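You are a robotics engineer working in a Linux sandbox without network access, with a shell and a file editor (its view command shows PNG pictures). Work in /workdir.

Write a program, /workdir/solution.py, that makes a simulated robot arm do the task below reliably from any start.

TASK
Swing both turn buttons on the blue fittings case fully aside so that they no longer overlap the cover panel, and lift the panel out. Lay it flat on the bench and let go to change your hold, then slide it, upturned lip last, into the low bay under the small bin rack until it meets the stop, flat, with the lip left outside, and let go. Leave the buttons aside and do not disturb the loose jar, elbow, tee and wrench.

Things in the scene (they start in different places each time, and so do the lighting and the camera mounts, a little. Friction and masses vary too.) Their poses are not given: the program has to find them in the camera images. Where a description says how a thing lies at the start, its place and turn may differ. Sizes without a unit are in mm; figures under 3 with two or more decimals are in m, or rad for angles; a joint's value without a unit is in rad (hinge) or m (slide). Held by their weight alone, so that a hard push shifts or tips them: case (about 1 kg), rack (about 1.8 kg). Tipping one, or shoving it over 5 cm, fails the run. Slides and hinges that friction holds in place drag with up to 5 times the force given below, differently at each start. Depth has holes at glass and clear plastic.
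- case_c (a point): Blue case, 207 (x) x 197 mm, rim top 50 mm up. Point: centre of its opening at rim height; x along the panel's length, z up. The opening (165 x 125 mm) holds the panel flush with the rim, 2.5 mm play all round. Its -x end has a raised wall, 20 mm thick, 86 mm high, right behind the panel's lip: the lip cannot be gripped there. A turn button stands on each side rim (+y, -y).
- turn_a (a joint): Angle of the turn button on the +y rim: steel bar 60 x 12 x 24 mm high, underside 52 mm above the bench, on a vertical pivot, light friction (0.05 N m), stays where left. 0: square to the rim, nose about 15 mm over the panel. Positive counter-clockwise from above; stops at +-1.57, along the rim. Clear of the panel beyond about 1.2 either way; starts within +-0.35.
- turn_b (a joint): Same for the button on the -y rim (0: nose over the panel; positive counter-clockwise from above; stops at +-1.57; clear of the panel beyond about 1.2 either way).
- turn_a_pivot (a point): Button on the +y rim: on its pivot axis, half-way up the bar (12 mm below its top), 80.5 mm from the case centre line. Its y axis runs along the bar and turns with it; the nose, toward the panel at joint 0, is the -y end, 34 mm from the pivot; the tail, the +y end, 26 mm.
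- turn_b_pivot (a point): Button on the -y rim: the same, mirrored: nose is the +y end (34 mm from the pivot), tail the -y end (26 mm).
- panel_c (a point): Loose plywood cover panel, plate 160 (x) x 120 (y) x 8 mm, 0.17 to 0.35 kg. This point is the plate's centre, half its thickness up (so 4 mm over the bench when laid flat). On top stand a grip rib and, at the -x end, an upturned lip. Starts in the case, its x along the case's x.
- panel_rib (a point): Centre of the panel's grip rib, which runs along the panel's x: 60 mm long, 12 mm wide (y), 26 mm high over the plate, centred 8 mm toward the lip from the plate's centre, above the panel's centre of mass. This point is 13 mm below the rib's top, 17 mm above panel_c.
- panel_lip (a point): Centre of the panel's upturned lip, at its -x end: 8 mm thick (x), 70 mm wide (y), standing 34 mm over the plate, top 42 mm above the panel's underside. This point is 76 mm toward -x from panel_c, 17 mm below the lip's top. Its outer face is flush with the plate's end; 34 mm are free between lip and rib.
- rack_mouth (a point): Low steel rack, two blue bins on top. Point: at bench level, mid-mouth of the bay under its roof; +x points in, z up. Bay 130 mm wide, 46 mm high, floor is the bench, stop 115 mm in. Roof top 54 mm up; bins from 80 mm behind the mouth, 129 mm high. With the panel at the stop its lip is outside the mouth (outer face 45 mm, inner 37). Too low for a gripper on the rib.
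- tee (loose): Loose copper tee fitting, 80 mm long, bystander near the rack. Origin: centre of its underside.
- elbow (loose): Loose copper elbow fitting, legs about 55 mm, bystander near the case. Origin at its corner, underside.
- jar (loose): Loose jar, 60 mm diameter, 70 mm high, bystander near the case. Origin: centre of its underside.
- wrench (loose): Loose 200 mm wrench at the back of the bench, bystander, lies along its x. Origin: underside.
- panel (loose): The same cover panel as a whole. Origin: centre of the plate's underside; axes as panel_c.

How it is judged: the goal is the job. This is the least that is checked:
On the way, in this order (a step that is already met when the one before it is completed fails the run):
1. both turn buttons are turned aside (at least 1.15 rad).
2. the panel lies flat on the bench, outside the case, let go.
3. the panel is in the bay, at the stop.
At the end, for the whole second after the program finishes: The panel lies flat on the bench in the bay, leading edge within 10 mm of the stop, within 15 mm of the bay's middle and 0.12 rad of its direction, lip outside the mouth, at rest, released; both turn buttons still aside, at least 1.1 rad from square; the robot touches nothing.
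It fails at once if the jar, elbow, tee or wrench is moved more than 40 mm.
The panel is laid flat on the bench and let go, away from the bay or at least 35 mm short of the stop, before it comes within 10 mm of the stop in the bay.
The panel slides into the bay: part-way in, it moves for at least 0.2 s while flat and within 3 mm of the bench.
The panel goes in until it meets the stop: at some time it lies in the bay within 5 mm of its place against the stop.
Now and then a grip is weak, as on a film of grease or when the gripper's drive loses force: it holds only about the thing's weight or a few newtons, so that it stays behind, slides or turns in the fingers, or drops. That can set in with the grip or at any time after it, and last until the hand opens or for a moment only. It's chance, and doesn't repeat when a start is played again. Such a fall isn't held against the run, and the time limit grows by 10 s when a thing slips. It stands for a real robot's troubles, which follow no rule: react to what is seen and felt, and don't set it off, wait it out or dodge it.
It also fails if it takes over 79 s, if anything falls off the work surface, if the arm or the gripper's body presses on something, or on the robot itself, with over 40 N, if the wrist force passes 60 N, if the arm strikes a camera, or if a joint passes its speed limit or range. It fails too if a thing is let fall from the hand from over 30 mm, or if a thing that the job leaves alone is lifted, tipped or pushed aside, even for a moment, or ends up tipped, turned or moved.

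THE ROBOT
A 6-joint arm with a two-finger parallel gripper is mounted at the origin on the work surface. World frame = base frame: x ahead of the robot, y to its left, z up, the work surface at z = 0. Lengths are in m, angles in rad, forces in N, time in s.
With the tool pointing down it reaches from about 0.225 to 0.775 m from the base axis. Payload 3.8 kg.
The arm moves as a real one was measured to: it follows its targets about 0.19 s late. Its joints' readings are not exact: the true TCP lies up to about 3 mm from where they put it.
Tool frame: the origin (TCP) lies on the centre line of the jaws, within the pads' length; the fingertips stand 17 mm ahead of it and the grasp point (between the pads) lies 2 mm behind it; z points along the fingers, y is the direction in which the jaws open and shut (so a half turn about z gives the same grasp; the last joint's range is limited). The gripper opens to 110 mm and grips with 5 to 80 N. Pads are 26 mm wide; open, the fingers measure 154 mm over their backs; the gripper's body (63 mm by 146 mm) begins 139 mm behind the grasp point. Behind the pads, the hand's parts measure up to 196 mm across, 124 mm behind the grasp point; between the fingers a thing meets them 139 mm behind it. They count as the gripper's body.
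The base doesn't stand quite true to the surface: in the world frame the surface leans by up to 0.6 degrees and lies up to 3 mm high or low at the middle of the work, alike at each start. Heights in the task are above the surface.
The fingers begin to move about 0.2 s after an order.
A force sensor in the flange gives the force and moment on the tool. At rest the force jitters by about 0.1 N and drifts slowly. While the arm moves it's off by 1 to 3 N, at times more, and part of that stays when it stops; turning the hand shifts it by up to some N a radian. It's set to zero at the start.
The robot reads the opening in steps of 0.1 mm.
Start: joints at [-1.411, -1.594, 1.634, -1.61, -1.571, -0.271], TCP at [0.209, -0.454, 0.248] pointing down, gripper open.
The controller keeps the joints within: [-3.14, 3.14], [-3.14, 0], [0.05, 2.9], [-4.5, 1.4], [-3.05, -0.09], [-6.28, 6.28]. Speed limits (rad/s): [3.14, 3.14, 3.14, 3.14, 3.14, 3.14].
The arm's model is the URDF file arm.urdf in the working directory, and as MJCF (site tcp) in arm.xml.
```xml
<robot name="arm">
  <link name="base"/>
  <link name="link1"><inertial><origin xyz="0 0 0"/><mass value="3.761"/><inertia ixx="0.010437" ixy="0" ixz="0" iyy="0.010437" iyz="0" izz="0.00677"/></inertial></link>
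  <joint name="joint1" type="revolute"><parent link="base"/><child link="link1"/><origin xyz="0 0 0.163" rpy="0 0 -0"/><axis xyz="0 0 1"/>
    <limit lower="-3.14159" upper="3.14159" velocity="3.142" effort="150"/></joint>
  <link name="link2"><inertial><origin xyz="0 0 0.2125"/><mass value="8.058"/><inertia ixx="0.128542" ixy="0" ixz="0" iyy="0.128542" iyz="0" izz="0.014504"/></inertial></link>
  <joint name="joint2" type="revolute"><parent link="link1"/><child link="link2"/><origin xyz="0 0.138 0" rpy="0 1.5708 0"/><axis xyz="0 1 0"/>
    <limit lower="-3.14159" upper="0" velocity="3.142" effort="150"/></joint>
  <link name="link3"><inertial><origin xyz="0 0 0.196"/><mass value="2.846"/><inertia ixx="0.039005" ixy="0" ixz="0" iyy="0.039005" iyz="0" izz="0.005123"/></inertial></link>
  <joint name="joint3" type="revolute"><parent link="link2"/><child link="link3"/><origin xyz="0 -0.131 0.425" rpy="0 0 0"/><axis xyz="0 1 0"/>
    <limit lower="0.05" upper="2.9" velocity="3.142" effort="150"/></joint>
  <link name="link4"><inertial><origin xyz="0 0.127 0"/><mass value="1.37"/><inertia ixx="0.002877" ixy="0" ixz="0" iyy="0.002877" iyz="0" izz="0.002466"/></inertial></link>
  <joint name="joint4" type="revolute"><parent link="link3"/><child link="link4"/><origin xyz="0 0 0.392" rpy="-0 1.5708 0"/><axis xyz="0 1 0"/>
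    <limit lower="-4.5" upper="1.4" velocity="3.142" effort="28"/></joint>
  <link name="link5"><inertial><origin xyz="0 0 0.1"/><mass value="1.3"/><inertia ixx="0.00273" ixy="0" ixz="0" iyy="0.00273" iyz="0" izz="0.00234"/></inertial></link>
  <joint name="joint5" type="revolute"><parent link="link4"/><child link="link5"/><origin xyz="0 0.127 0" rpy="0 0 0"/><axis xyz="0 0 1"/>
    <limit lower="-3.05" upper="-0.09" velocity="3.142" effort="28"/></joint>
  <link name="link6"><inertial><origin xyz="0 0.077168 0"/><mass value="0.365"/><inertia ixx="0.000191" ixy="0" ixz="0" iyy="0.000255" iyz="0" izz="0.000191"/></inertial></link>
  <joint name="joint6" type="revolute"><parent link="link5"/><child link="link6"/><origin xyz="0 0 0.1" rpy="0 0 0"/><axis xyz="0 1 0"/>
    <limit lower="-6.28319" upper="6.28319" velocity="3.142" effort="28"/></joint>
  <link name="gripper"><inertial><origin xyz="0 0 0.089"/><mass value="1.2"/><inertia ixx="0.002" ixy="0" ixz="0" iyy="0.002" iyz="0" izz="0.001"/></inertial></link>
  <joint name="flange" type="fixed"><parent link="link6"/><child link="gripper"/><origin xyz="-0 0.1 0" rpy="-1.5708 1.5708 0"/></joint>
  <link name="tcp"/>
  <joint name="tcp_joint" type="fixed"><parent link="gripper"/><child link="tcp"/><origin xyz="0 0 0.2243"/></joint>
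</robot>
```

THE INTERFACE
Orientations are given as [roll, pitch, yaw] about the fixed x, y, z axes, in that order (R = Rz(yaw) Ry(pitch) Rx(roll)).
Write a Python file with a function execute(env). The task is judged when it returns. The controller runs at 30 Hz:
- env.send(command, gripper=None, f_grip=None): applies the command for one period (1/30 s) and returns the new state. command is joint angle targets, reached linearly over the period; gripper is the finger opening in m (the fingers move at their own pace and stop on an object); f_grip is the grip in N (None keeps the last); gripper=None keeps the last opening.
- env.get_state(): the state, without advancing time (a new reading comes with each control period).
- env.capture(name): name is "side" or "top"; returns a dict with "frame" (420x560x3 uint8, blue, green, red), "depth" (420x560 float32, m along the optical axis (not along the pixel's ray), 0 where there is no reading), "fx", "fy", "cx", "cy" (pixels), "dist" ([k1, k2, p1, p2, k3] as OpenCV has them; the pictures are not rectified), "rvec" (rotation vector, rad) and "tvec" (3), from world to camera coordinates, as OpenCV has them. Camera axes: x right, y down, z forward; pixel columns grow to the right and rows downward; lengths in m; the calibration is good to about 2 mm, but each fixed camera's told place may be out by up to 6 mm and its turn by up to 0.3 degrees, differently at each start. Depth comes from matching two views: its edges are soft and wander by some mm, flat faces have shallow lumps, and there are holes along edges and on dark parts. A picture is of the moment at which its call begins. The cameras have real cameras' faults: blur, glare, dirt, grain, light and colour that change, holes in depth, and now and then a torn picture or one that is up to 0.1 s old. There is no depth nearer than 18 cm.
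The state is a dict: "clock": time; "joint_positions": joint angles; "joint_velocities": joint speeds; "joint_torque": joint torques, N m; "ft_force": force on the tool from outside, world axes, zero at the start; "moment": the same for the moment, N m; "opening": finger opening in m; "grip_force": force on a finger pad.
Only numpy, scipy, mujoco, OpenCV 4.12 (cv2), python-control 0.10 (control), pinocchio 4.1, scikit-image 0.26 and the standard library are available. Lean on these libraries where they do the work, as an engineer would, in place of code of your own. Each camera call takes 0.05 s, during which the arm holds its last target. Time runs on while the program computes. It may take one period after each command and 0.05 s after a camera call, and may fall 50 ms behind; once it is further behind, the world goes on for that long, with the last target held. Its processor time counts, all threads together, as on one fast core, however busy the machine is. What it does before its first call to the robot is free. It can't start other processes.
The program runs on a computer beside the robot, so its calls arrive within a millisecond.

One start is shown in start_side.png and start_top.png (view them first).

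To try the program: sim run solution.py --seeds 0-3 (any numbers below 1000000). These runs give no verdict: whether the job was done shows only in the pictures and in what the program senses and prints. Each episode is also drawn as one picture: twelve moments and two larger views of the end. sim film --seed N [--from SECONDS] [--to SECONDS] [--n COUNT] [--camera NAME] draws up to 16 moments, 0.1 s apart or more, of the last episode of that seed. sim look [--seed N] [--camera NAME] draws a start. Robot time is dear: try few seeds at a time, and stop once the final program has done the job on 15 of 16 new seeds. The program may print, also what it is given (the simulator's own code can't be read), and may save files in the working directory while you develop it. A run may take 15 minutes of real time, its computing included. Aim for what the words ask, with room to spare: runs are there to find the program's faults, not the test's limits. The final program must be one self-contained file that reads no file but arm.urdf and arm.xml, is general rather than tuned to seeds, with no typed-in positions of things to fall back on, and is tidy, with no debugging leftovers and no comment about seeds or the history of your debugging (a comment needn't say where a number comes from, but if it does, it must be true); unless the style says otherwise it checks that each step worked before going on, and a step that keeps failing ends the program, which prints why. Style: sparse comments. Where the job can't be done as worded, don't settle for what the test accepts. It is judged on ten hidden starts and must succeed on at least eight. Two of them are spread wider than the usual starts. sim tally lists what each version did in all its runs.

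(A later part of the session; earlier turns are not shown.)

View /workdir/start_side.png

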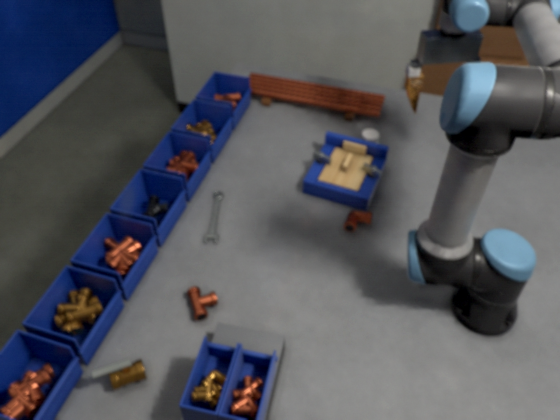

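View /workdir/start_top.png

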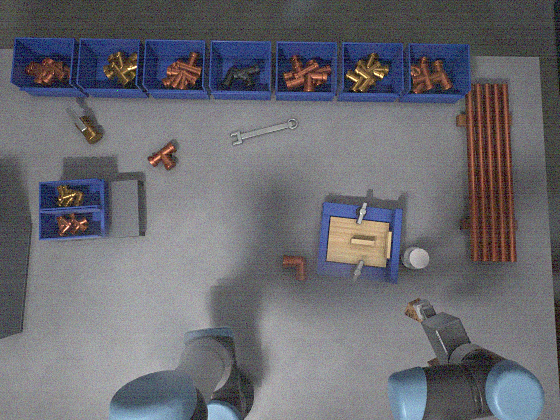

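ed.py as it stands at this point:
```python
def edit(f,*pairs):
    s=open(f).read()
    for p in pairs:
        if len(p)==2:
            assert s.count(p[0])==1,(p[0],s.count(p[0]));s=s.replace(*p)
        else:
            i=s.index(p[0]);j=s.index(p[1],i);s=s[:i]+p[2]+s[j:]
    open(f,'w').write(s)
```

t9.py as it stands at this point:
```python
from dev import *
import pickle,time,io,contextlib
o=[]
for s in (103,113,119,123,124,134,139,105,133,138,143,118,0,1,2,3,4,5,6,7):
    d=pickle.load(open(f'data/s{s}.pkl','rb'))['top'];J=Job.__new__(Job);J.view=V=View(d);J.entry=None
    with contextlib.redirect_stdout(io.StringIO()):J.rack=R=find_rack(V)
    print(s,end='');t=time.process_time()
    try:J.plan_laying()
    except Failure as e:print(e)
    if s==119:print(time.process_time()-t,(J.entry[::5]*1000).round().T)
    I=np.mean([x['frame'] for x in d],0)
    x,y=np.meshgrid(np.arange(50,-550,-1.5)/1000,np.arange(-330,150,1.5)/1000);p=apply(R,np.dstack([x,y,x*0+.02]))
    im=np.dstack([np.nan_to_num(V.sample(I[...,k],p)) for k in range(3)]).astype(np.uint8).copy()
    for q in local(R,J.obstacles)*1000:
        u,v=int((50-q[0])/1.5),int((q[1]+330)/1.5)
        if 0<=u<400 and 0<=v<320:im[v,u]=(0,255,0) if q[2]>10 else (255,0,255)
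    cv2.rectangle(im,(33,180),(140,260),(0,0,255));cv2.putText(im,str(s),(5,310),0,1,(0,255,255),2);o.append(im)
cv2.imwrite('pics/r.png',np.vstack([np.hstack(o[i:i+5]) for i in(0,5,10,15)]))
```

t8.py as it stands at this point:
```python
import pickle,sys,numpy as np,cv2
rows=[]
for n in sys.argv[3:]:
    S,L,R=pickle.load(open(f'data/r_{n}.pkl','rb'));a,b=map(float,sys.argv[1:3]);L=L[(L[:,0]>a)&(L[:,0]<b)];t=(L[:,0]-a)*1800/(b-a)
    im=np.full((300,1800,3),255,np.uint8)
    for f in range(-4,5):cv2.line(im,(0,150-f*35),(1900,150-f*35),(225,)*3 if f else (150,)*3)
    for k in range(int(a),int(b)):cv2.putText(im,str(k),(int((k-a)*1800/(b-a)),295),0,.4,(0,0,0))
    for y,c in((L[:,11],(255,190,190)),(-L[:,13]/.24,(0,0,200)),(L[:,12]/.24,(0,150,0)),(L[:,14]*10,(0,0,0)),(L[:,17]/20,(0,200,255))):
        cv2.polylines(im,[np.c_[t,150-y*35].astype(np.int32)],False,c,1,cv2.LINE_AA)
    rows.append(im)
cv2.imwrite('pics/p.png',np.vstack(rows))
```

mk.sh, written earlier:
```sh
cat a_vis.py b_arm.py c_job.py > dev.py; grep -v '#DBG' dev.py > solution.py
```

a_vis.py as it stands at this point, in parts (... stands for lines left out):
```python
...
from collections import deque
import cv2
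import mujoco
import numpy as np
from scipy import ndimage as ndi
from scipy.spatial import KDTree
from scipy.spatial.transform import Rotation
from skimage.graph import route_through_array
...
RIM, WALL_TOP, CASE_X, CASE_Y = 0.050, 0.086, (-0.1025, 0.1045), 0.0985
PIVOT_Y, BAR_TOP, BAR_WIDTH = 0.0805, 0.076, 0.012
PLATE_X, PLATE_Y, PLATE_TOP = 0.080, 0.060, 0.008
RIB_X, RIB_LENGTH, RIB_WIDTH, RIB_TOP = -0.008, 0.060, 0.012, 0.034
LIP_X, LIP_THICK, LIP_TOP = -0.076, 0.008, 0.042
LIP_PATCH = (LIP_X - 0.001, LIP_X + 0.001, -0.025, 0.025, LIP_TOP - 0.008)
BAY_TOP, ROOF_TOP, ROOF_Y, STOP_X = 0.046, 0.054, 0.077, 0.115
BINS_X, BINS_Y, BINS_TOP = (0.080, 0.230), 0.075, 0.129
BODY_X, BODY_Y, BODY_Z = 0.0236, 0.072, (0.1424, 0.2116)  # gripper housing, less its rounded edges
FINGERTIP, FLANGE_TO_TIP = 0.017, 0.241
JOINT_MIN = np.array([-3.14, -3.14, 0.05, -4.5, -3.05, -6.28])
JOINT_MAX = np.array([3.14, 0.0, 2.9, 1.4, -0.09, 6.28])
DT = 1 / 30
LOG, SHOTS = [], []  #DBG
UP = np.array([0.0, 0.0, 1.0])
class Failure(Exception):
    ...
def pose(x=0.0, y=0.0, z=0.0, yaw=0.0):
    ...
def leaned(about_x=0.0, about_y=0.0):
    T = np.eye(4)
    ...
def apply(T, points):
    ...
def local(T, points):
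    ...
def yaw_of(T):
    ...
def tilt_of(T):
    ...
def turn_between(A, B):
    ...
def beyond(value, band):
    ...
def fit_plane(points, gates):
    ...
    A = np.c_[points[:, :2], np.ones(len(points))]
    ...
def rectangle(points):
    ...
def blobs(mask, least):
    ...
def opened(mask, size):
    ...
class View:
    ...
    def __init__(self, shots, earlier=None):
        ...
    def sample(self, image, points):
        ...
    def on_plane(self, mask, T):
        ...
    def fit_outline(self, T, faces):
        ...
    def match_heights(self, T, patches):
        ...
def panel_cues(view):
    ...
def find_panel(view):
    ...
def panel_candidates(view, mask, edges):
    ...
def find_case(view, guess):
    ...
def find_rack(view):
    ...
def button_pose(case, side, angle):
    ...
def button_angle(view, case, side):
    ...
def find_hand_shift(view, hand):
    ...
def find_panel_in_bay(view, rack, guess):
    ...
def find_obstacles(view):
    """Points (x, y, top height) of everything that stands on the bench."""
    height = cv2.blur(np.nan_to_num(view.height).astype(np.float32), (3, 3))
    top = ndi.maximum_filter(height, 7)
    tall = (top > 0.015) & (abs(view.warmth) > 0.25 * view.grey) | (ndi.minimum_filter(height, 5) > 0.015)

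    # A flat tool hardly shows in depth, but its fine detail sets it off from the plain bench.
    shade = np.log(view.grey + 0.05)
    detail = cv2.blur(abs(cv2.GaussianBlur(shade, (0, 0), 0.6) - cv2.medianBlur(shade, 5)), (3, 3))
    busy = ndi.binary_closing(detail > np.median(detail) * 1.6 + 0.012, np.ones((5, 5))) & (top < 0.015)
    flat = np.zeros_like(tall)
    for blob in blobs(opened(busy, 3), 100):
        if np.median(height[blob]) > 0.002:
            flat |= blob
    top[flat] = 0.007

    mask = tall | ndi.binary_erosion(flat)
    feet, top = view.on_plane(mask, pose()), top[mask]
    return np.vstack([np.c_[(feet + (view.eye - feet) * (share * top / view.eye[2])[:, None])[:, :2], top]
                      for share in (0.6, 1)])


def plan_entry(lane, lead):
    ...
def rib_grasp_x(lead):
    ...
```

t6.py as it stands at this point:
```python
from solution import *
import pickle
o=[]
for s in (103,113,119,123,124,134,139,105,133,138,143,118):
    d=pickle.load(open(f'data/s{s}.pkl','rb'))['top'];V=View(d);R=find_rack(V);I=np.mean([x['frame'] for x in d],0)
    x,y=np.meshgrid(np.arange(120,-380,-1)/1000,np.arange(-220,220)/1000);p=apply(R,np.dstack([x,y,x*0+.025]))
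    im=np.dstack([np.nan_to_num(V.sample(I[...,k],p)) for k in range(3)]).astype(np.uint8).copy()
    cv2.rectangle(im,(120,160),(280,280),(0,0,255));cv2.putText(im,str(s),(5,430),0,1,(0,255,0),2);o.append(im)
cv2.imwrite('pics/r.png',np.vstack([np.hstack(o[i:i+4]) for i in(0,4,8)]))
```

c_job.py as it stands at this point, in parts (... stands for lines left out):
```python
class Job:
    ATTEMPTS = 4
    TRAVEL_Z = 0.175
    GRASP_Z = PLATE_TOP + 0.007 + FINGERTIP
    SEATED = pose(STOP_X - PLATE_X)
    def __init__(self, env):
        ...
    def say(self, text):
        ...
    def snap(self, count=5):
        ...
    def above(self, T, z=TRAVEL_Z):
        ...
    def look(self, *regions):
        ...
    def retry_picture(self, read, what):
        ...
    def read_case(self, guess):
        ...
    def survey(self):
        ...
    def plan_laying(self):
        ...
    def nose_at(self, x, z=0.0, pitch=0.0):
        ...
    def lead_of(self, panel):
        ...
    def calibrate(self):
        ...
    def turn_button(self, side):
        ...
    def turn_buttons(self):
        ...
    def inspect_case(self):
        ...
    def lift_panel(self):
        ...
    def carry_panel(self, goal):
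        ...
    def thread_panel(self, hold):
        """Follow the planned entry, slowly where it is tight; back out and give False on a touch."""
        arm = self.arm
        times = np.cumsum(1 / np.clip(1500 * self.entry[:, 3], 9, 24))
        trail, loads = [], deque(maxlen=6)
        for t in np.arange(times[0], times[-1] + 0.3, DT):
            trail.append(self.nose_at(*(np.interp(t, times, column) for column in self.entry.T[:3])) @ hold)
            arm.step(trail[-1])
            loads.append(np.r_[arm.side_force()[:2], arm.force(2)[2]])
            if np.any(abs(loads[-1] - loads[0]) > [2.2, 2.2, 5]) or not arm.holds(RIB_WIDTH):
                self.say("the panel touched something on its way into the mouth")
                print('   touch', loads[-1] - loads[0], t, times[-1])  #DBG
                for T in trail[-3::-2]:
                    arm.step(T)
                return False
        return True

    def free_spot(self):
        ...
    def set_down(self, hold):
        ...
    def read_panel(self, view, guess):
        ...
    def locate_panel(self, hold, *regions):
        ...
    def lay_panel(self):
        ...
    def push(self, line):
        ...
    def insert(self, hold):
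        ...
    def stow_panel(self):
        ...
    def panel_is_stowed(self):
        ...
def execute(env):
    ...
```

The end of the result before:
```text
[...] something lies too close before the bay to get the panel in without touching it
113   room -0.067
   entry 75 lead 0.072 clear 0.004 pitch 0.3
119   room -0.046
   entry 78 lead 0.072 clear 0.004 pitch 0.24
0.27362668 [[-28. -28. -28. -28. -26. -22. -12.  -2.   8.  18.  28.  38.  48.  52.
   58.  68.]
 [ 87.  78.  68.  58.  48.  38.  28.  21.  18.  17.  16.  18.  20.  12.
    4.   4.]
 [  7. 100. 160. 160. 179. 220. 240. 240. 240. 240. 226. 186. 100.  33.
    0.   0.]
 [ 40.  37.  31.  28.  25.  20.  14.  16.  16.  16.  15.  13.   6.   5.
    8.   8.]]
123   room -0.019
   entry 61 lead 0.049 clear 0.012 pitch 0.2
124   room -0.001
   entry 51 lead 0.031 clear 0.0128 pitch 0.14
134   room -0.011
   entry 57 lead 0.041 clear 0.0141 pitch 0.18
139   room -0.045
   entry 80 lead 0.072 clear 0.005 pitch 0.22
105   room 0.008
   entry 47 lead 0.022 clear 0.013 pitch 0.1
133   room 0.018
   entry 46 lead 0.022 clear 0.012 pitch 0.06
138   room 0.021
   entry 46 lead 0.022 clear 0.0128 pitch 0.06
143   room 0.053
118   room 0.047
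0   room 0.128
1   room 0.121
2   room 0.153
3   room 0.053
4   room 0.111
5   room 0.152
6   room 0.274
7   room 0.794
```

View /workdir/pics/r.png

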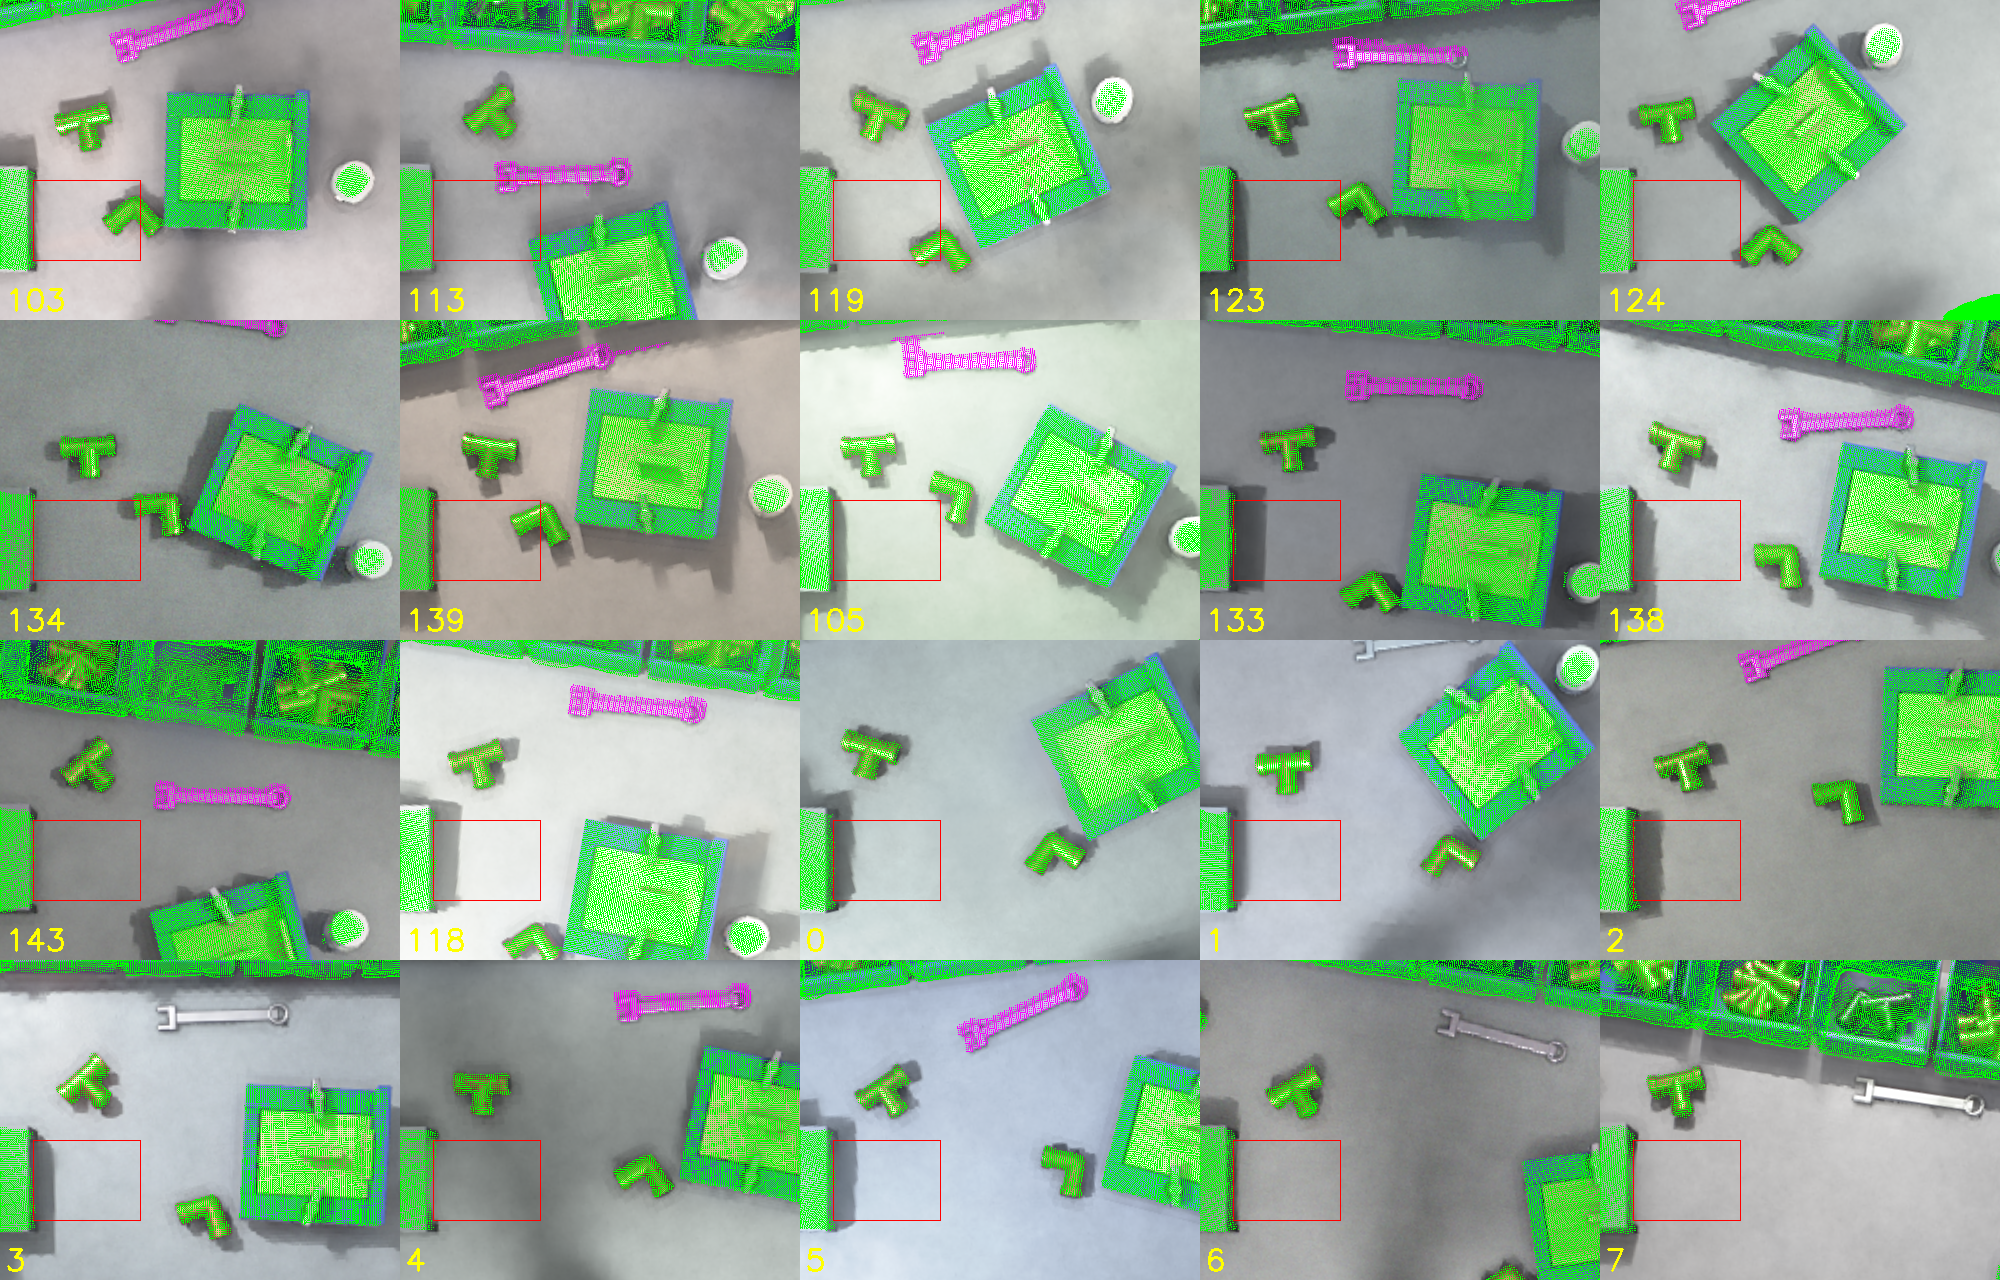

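```bash
cd /workdir; python3 - <<'E'
from ed import edit
edit('a_vis.py',("        if np.median(height[blob]) > 0.002:\n","""        around = (cv2.dilate(blob.astype(np.uint8), np.ones((7, 7), np.uint8)) > blob) & (top < 0.015)
        if around.any() and height[blob].mean() > height[around].mean() + 0.0012:
"""),("& (top < 0.015)\n    flat =","& (abs(top) < 0.015)\n    flat ="))
E
sh mk.sh; sed -i 's/^        if around.any/        print(" [%d %.1f %s]"%(blob.sum(),1000*(height[blob].mean()-height[around].mean()),np.nanmean(view.points[blob],0)[:2].round(2)),end="")\n&/' dev.py; python3 t9.py 2>&1| grep room; sh mk.sh;  sim run dev.py --seeds 113,119,134,139 | grep -v -E '^ +(button|hand)'
```

```text
103 [989 2.5 [ 0.77 -0.1 ]] [802 168.6 [ 0.23 -1.06]]   room -0.057
113 [995 3.5 [ 0.64 -0.11]] [219 117.4 [ 0.38 -1.1 ]]   room -0.067
119 [967 1.7 [ 0.75 -0.09]] [170 0.3 [ 0.69 -0.1 ]]   room -0.046
123 [1175 132.7 [ 0.13 -1.2 ]] [868 3.5 [ 0.77 -0.1 ]] [135 1.2 [ 0.51 -0.07]]   room -0.019
124 [934 2.8 [ 0.75 -0.08]] [616 0.3 [ 0.58 -0.65]]   room -0.001
134 [855 115.2 [ 0.04 -1.23]] [819 3.0 [ 0.78 -0.11]]   room -0.011
139 [1067 3.7 [ 0.77 -0.06]] [219 167.5 [ 0.31 -1.1 ]] [193 115.4 [ 0.12 -0.98]] [117 -0.1 [ 0.82 -0.24]]   room -0.045
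105 [985 3.4 [ 0.76 -0.08]] [333 0.2 [0.8  0.38]] [156 110.5 [ 0.31 -0.94]] [150 -0.3 [0.8  0.14]] [129 0.6 [0.69 0.4 ]]   room 0.008
133 [867 4.3 [ 0.75 -0.07]] [309 113.7 [ 0.49 -0.99]] [239 147.1 [ 0.77 -1.04]] [124 0.1 [0.79 0.41]] [107 -0.3 [0.67 0.05]]   room 0.018
138 [882 3.3 [ 0.73 -0.13]] [838 165.4 [ 0.19 -1.15]] [174 -0.4 [0.81 0.44]] [174 -1.2 [0.68 0.38]] [156 -0.2 [0.81 0.12]] [148 176.1 [-0.05 -1.05]] [125 0.1 [0.64 0.06]] [113 -0.2 [0.81 0.24]] [111 0.6 [0.42 0.55]]   room 0.021
143 [867 3.5 [ 0.72 -0.08]] [380 0.3 [ 0.48 -0.65]]   room 0.053
118 [886 3.2 [ 0.77 -0.1 ]] [142 -0.3 [0.8  0.43]] [106 195.4 [nan nan]] [105 138.4 [ 0.73 -0.92]]   room 0.047
0 [940 2.3 [ 0.79 -0.11]] [469 157.6 [ 0.19 -1.01]] [122 -0.1 [0.43 0.28]] [121 0.3 [0.59 0.27]] [100 1.8 [0.42 0.57]]   room 0.128
1 [942 2.8 [ 0.74 -0.06]] [433 156.9 [ 0.15 -1.06]]   room 0.121
2 [947 119.1 [ 0.12 -1.26]] [870 4.0 [ 0.77 -0.04]] [183 0.8 [0.43 0.56]] [154 0.6 [0.31 0.56]] [124 -0.2 [0.18 0.57]] [112 0.1 [0.7  0.38]]   room 0.153
3 [1488 2.0 [ 0.78 -0.04]] [537 120.9 [ 0.27 -0.99]] [204 -0.2 [0.8  0.26]] [148 1.2 [0.63 0.07]] [138 0.6 [0.68 0.38]] [128 182.1 [ 0.53 -1.36]] [123 -0.6 [ 0.43 -0.13]] [114 -0.7 [0.8  0.56]]   room 0.053
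4 [893 3.0 [ 0.74 -0.1 ]] [290 183.2 [ 0.31 -1.16]] [165 95.0 [ 0.12 -1.13]]   room 0.111
5 [903 3.0 [ 0.75 -0.09]] [660 186.2 [ 0.17 -1.  ]] [195 161.8 [ 0.62 -0.92]] [163 -0.3 [0.78 0.41]] [117 124.1 [ 0.76 -0.94]] [111 0.1 [0.6  0.19]] [100 -0.1 [0.7  0.38]]   room 0.152
6 [935 156.0 [ 0.13 -1.21]] [901 1.9 [ 0.76 -0.06]]   room 0.274
7 [1497 2.2 [ 0.78 -0.13]] [215 3.8 [ 0.45 -0.53]] [119 122.2 [ 0.36 -0.96]] [102 0.5 [0.77 0.15]]   room 0.794
seed 113: ran (43.04 s, 0.12 s of it while the program computed)
  peaks (forces smoothed over 0.04 s; joint_speed as a share of its limit): {'wrist_N': 8.33, 'joint_speed': 0.63}
  printed:
       panel [0.5, -0.0, 0.5, 1.0, -0.0] 0.96 1.0 0.021 0.0503 [ 0.476  -0.1997  0.042 ] 1.8968
       case [-0.0, -0.5, -0.5, -0.5] 0.97 [ 0.4759 -0.201   0.    ] 1.8961
       rack [0.5, -1.0, -0.0, 0.5, 0.5] 0.97 [0.559 0.073 0.   ] 1.6425
       room -0.067
       entry 75 lead 0.072 clear 0.004 pitch 0.3
    [  2.7 s] buttons at 0.15 and -0.18 rad
       close t=5.9 0.0098 40.0
       give [ 0.0009 -0.0005  0.    ]
       close t=12.6 0.0098 40.0
       give [0.0007 0.0004 0.    ]
       case [-0.0, -0.5, -0.0, -0.5] 1.0 [ 0.4759 -0.202   0.    ] 1.8789
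    [ 17.0 s] buttons at 1.52 and -1.53 rad
       panel [0.5, -0.0, 1.0, 1.0, 0.5] 1.0 1.0 0.02 0.0505 [ 0.476  -0.2003  0.042 ] 1.8777
       close t=20.3 0.0096 60.0
       down [ 0.0001 -0.0002 -0.0004] 60
       stowed [-1.5, 0.5, 1.0, 0.5, 0.5] 1.0 0.96 [-0.0105 -0.0004  0.    ]
    [ 30.7 s] panel lies flat on the bench, let go
       close t=34.8 0.0058 50.0
       push [ 0.0033 -0.     -0.    ] 3.4 0.5 -1.1 -0.0021
       stowed [-1.5, 0.5, 0.2, -0.0, -0.0] 0.88 0.95 [0.0353 0.0003 0.    ]
       rack [-1.5, -1.0, -0.0, -0.0, 0.5] 0.82 [0.5591 0.0735 0.    ] 1.6429
    [ 40.3 s] panel seen 0.3 mm from the stop, 0.4 mm off middle, 0.002 rad askew
       case [-0.0, -0.5, -0.0, -0.5] 1.0 [ 0.4759 -0.202   0.    ] 1.8789
    [ 41.7 s] buttons at 1.52 and -1.53 rad
    [ 41.7 s] done
    data/r_121279.pkl
seed 119: ran (41.35 s, 0.1 s of it while the program computed)
  peaks (forces smoothed over 0.04 s; joint_speed as a share of its limit): {'wrist_N': 8.46, 'joint_speed': 0.46}
  printed:
       panel [0.5, -0.0, 0.5, -0.0, -0.0] 0.97 1.0 0.006 0.0508 [ 0.5491 -0.1275  0.042 ] 1.89
       case [-0.0, -0.0, 0.5, -0.0] 0.98 [ 0.5497 -0.1293  0.    ] 1.891
       rack [0.5, -0.5, 0.5, 0.5, 0.5] 1.0 [0.4874 0.1557 0.    ] 1.4735
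       room -0.046
       entry 78 lead 0.072 clear 0.004 pitch 0.24
    [  2.6 s] buttons at 0.07 and -0.20 rad
       close t=5.8 0.0098 39.9
       give [ 0.0003 -0.0003  0.    ]
       close t=12.3 0.0098 40.0
       give [0.0003 0.0005 0.    ]
       case [0.5, -0.0, 0.5, -0.0] 1.0 [ 0.5495 -0.1292  0.    ] 1.889
    [ 16.7 s] buttons at 1.52 and -1.55 rad
       panel [0.5, -0.0, 0.5, -0.0, -0.5] 1.0 1.0 0.006 0.0503 [ 0.549  -0.1274  0.042 ] 1.8885
       close t=20.0 0.0096 60.0
       down [ 0.0004  0.     -0.001 ] 60
       stowed [-0.0, 0.5, 1.0, -0.0, -0.5] 1.0 0.95 [-0.0086  0.0002  0.    ]
    [ 30.5 s] panel lies flat on the bench, let go
       close t=34.6 0.0058 50.0
       push [-0.      0.     -0.0003] 4.3 1.4 -0.5 0.0013
       stowed [0.5, 0.5, -0.0, -0.3, -0.0] 1.0 0.99 [0.0353 0.0001 0.    ]
       rack [1.5, -0.5, -0.0, 0.5, -0.0] 0.97 [0.4876 0.1558 0.    ] 1.4749
    [ 39.4 s] panel seen -0.2 mm from the stop, 0.2 mm off middle, 0.006 rad askew
       case [0.5, -0.0, 0.5, -0.0] 1.0 [ 0.5495 -0.1292  0.    ] 1.889
    [ 40.0 s] buttons at 1.50 and -1.53 rad
    [ 40.0 s] done
    data/r_119570.pkl
seed 134: ran (40.24 s, 0.09 s of it while the program computed)
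  peaks (forces smoothed over 0.04 s; joint_speed as a share of its limit): {'wrist_N': 10.48, 'joint_speed': 0.51}
  printed:
       panel [-0.0, -0.5, -0.5, -0.5, -0.5] 0.98 0.96 0.01 0.05 [ 0.517  -0.2192  0.042 ] 1.2404
       case [-0.5, -0.5, -0.5, -0.5] 0.98 [ 0.5168 -0.2203  0.    ] 1.2412
       rack [1.0, -0.5, -0.0, 0.5, -0.0] 1.0 [0.4238 0.14   0.    ] 1.6361
       room -0.011
       entry 57 lead 0.041 clear 0.0141 pitch 0.18
    [  2.7 s] buttons at 0.22 and -0.15 rad
       close t=5.8 0.0097 40.0
       give [ 0.0005 -0.0004  0.    ]
       close t=12.1 0.0097 40.0
       give [0.0006 0.0006 0.    ]
       case [-0.0, -0.5, -0.5, -0.5] 1.0 [ 0.5165 -0.2214  0.    ] 1.237
    [ 16.6 s] buttons at 1.55 and -1.48 rad
       panel [-0.5, -0.0, -0.5, -0.5, -1.5] 0.99 1.0 0.002 0.0502 [ 0.5166 -0.22    0.042 ] 1.2377
       close t=19.9 0.0096 60.0
       down [0.0003 0.     0.0012] 60
       stowed [0.5, -0.0, -0.0, 0.2, -0.0] 1.0 0.98 [-0.0411 -0.0003  0.    ]
    [ 28.1 s] panel lies flat on the bench, let go
       close t=32.2 0.0058 50.0
       push [0.0031 0.     0.0002] 4.7 1.6 -1.3 -0.0019
       stowed [0.5, -0.0, -0.0, -0.0, -0.0] 0.98 1.0 [0.0355 0.0004 0.    ]
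       rack [1.0, -0.5, -0.0, 1.0, -0.0] 1.0 [0.4242 0.1401 0.    ] 1.6384
    [ 38.3 s] panel seen -0.5 mm from the stop, 0.6 mm off middle, 0.006 rad askew
       case [-0.5, -0.5, -0.5, -0.5] 1.0 [ 0.5165 -0.2214  0.    ] 1.2379
    [ 38.9 s] buttons at 1.57 and -1.50 rad
    [ 38.9 s] done
    data/r_155240.pkl
seed 139: ran (41.5 s, 0.12 s of it while the program computed)
  peaks (forces smoothed over 0.04 s; joint_speed as a share of its limit): {'wrist_N': 4.77, 'joint_speed': 0.52}
  printed:
       panel [-0.0, -0.0, -0.0, -0.5, -0.0] 0.98 0.99 0.009 0.0492 [ 0.6025 -0.1751  0.042 ] 1.2614
       case [-0.5, -0.5, -0.5, -0.5] 0.98 [ 0.6011 -0.1763  0.    ] 1.2604
       rack [0.5, -0.5, -0.0, 0.5, 0.5] 1.0 [0.5526 0.1676 0.    ] 1.3843
       room -0.045
       entry 80 lead 0.072 clear 0.005 pitch 0.22
    [  2.7 s] buttons at 0.32 and -0.15 rad
       close t=5.8 0.0097 40.0
       give [ 0.0012 -0.0014  0.    ]
       close t=12.0 0.01 39.5
       give [0.0013 0.0004 0.    ]
       case [-0.5, -0.5, -0.5, -0.5] 1.0 [ 0.6005 -0.177   0.    ] 1.2498
    [ 16.4 s] buttons at 1.57 and -1.55 rad
       panel [-0.0, -0.0, -0.0, -0.0, -0.0] 1.0 1.0 0.002 0.0492 [ 0.602  -0.1757  0.042 ] 1.2495
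       close t=19.7 0.0096 60.0
       down [ 0.0005 -0.0001  0.0006] 60
       stowed [0.5, -0.0, -0.0, -0.3, -0.3] 1.0 1.0 [-0.009   0.0008  0.    ]
    [ 30.2 s] panel lies flat on the bench, let go
       close t=34.3 0.0058 50.0
       push [ 0.0024 -0.     -0.    ] 4.9 1.2 -0.1 -0.0012
       stowed [0.5, -0.0, -0.0, -0.5, -0.3] 1.0 1.0 [0.0357 0.0006 0.    ]
       rack [0.5, -0.5, 0.5, 0.5, -0.0] 0.99 [0.5529 0.1676 0.    ] 1.3858
    [ 39.5 s] panel seen -0.6 mm from the stop, 0.8 mm off middle, 0.007 rad askew
       case [-0.5, -0.5, -0.5, -0.5] 1.0 [ 0.6006 -0.177   0.    ] 1.2489
    [ 40.2 s] buttons at 1.57 and -1.58 rad
    [ 40.2 s] done
    data/r_165665.pkl
seed 113 drawn, picture: /workdir/pics/film_85_113.png
seed 119 drawn, picture: /workdir/pics/film_85_119.png
seed 134 drawn, picture: /workdir/pics/film_85_134.png
seed 139 drawn, picture: /workdir/pics/film_85_139.png
4 run
```

```bash
cd /workdir; sed -i 's/blobs(opened(busy, 3), 100)/blobs(opened(busy, 3), 450)/; s/height\[around\].mean() + 0.0012/height[around].mean() + 0.0009/' a_vis.py; sh mk.sh
cat > ba.py <<'E'
import pickle,sys,numpy as np,cv2
o=[]
for n in sys.argv[1:]:
    S=pickle.load(open(n,'rb'))[0]
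    def g(s):
        I=np.log(np.mean([x['frame'] for x in s[1]],0)[...,0].astype(np.float32)+15);return np.clip(128+220*(I-cv2.GaussianBlur(I,(0,0),3)),0,255).astype(np.uint8)
    a,b=g(S[0]),g(S[-1]);k=2.2 if len(sys.argv)<6 else 1.15
    o.append(cv2.resize(np.dstack([a,a,b])[100:320,10:440],None,fx=k,fy=k,interpolation=2))
w=2 if len(o)<5 else 4
o+=[o[0]*0]*(-len(o)%w)
cv2.imwrite('pics/r.png',np.vstack([np.hstack(o[i:i+w]) for i in range(0,len(o),w)]))
E
python3 ba.py data/r_{121279,119570,155240,165665}.pkl; python3 t8.py 19 40 121279 119570 155240 165665
```

View /workdir/pics/r.png

View /workdir/pics/p.png

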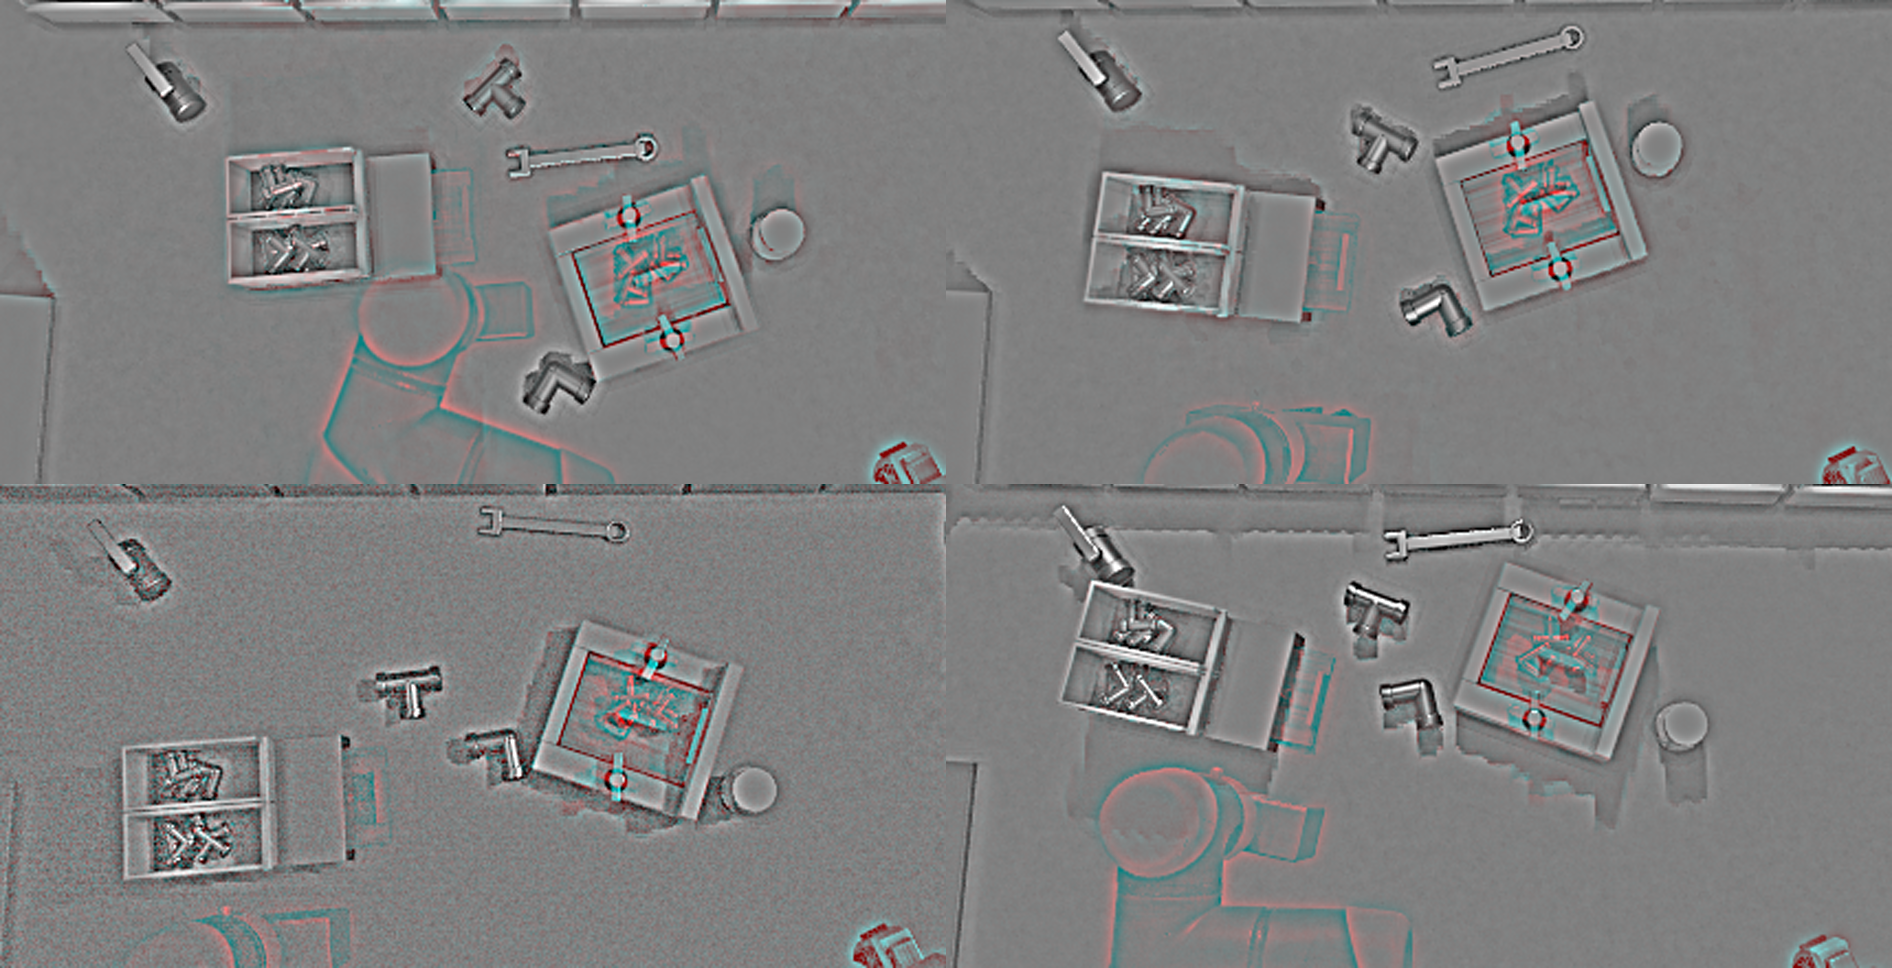

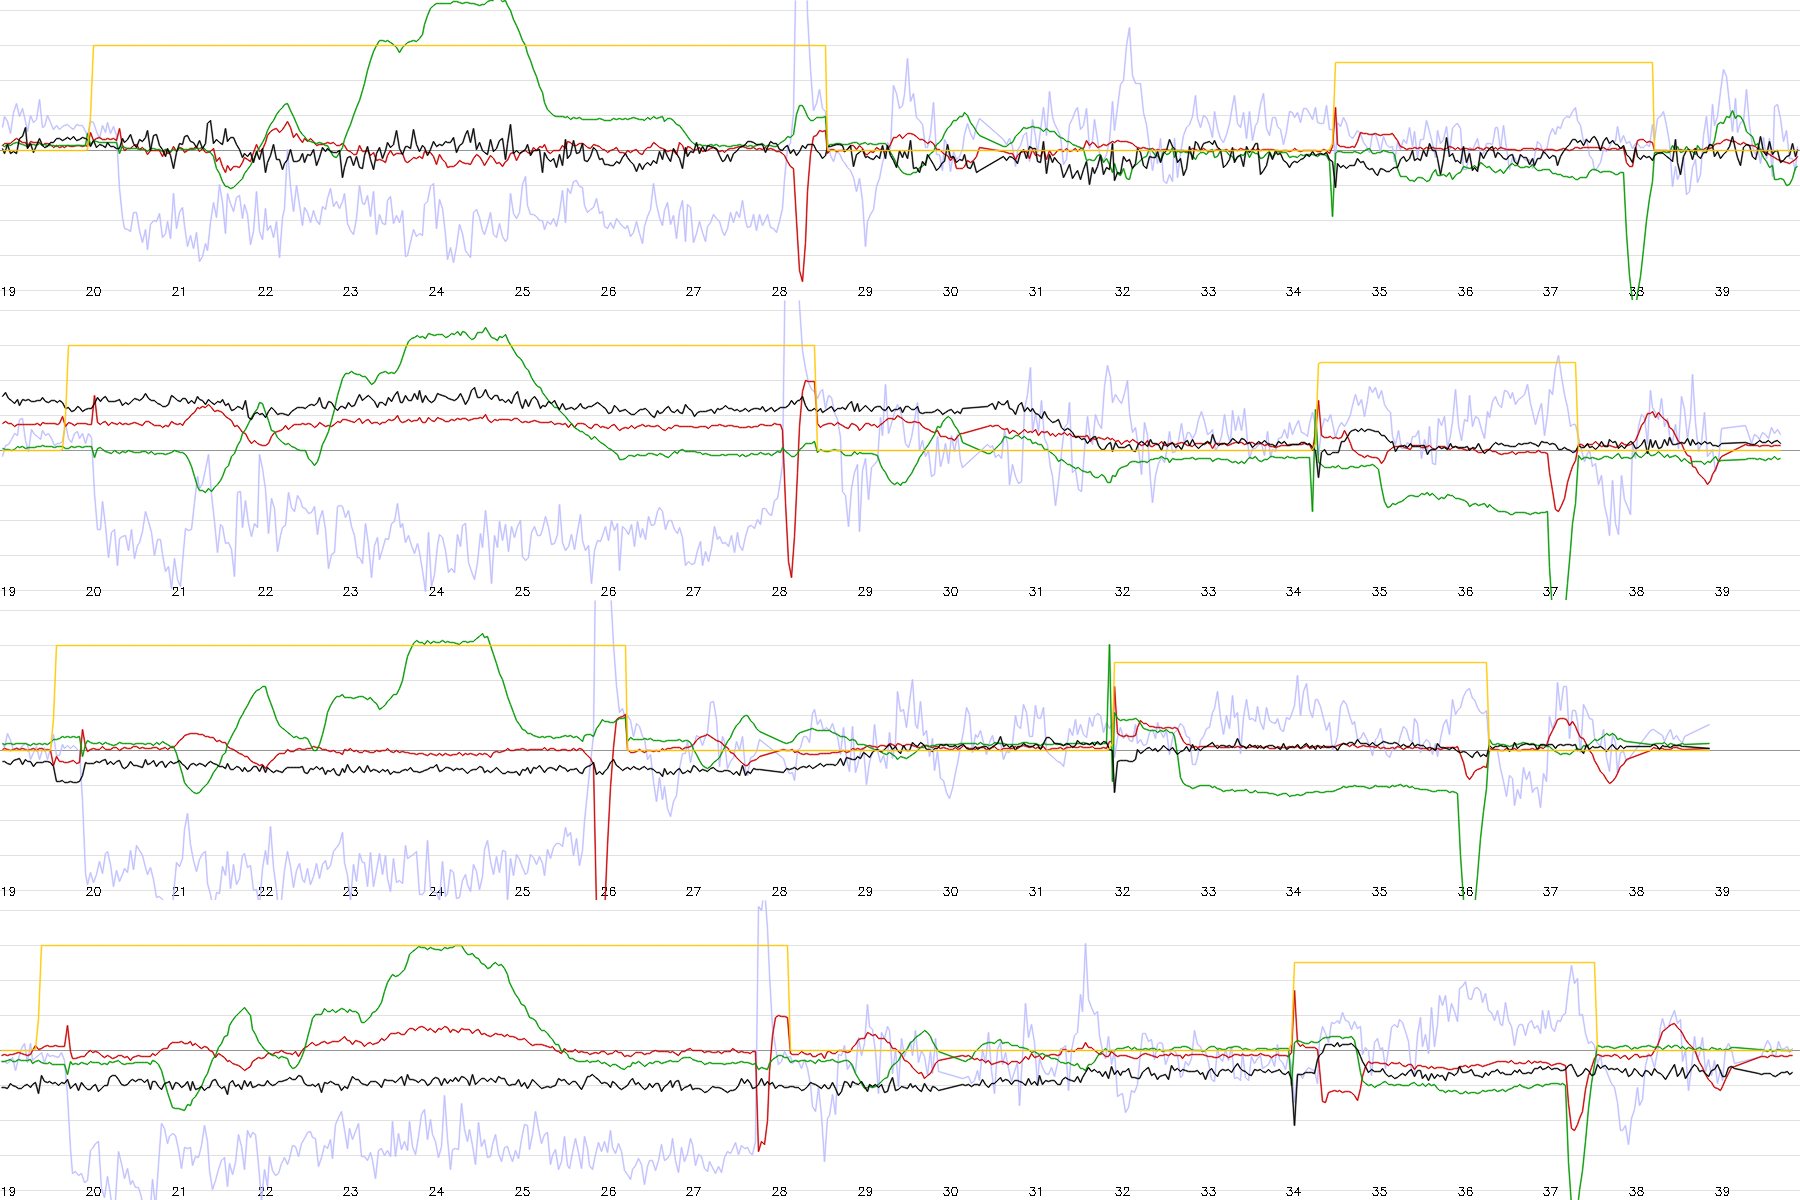

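```bash
cd /workdir; sed -i 's/self.entry\[:, 3\], 9, 24/self.entry[:, 3], 9, 18/' c_job.py; sh mk.sh; cat > inj.py <<'E'

_lift, _stow, _close = Job.lift_panel, Job.stow_panel, Arm.close
def lift(self):
    Job.lift_panel = _lift
    self.panel = pose(z=0.009) @ self.panel @ leaned(0, 0.06)
    return _lift(self)
def stow(self):
    if self.entry is None: self.rack = self.rack @ pose(y=0.008)
    _stow(self)
Job.lift_panel, Job.stow_panel = lift, stow
Arm.close = lambda self, w, f: _close(self, w, f if f == 60 else 5)
E
cat dev.py inj.py > drop.py; sim run drop.py --seeds 6,123 | grep -v -E '^ +(button|hand|case)'
```

```text
seed 6: ran (35.48 s, 0.07 s of it while the program computed)
  peaks (forces smoothed over 0.04 s; joint_speed as a share of its limit): {'wrist_N': 1.81, 'joint_speed': 0.46}
  printed:
       panel [0.5, -0.0, 0.5, -0.0, -0.0] 0.96 1.0 0.019 0.0506 [ 0.5103 -0.2568  0.042 ] 1.8801
       rack [1.0, -0.5, -0.0, 1.0, -2.5] 0.93 [0.4709 0.2934 0.    ] 1.7485
       room 0.274
    [  2.6 s] buttons at -0.23 and -0.10 rad
       close t=5.8 0.0115 5.0
       give [0.0007 0.0012 0.    ]
       close t=12.2 0.0117 5.0
       give [-0.      0.0003  0.    ]
    [ 15.1 s] buttons at -1.53 and -0.20 rad
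       close t=18.5 0.0115 5.0
       give [0.     0.0003 0.    ]
    [ 21.4 s] buttons at -1.53 and -0.30 rad
       close t=24.9 0.0114 5.0
       give [0.     0.0003 0.    ]
    [ 27.8 s] buttons at -1.53 and -0.40 rad
       close t=31.2 0.0114 5.0
       give [0.0001 0.0004 0.    ]
    [ 34.2 s] buttons at -1.53 and -0.55 rad
    [ 34.2 s] giving up: a turn button will not go aside
    data/r_164218.pkl
seed 123: ran (57.4 s, 0.1 s of it while the program computed)
  peaks (forces smoothed over 0.04 s; joint_speed as a share of its limit): {'wrist_N': 43.25, 'joint_speed': 0.57}
  printed:
       panel [-0.5, -0.0, -0.5, -0.0, -0.5] 0.96 0.97 0.026 0.0498 [ 0.6091 -0.1931  0.042 ] 1.3992
       rack [0.5, -0.5, -0.5, 0.5, -1.5] 1.0 [0.5507 0.1639 0.    ] 1.447
       room -0.019
       entry 61 lead 0.049 clear 0.012 pitch 0.2
    [  2.6 s] buttons at 0.37 and -0.00 rad
       close t=5.8 0.0124 4.9
       give [-0.     -0.0002  0.    ]
       close t=12.0 0.0121 5.0
       give [-0.0001 -0.0006  0.    ]
    [ 16.8 s] buttons at 1.40 and -1.40 rad
       panel [-0.5, -0.0, -0.5, -0.0, -0.0] 1.0 0.98 0.022 0.0499 [ 0.6091 -0.1929  0.042 ] 1.4011
       close t=20.1 0.0092 60.0
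    [ 26.0 s] the panel touched something on its way into the mouth
       touch [-19.25039039 -11.70066064  18.59233773] 3.388888888888888 3.3888888888888844
       down [0.0001 0.     0.0091] 5
       panel [-0.0, -0.0, -0.0, -0.0, -0.5] 1.0 1.0 0.029 0.0077 [0.4196 0.0578 0.    ] 1.4552
    [ 33.2 s] panel did not arrive at the bay
       close t=36.5 0.0096 60.0
       down [-0.0004  0.0001 -0.0009] 60
       stowed [0.7, -0.0, -0.0, -0.0, -0.0] 0.91 1.0 [-0.0304 -0.0001  0.    ]
    [ 46.0 s] panel lies flat on the bench, let go
       close t=50.0 0.0076 5.0
       push [ 0.0005  0.     -0.0001] 4.2 1.0 -1.8 0.0007
       stowed [1.0, 0.5, -0.0, -0.0, -0.0] 0.96 0.97 [0.0357 0.0005 0.    ]
       rack [0.5, -0.5, -0.5, 0.5, -1.5] 1.0 [0.5509 0.1641 0.    ] 1.4479
    [ 55.4 s] panel seen -0.6 mm from the stop, 0.7 mm off middle, 0.003 rad askew
    [ 56.1 s] buttons at 1.42 and -1.40 rad
    [ 56.1 s] done
    data/r_148572.pkl
seed 6 drawn, picture: /workdir/pics/film_87_6.png
seed 123 drawn, picture: /workdir/pics/film_87_123.png
2 run
```

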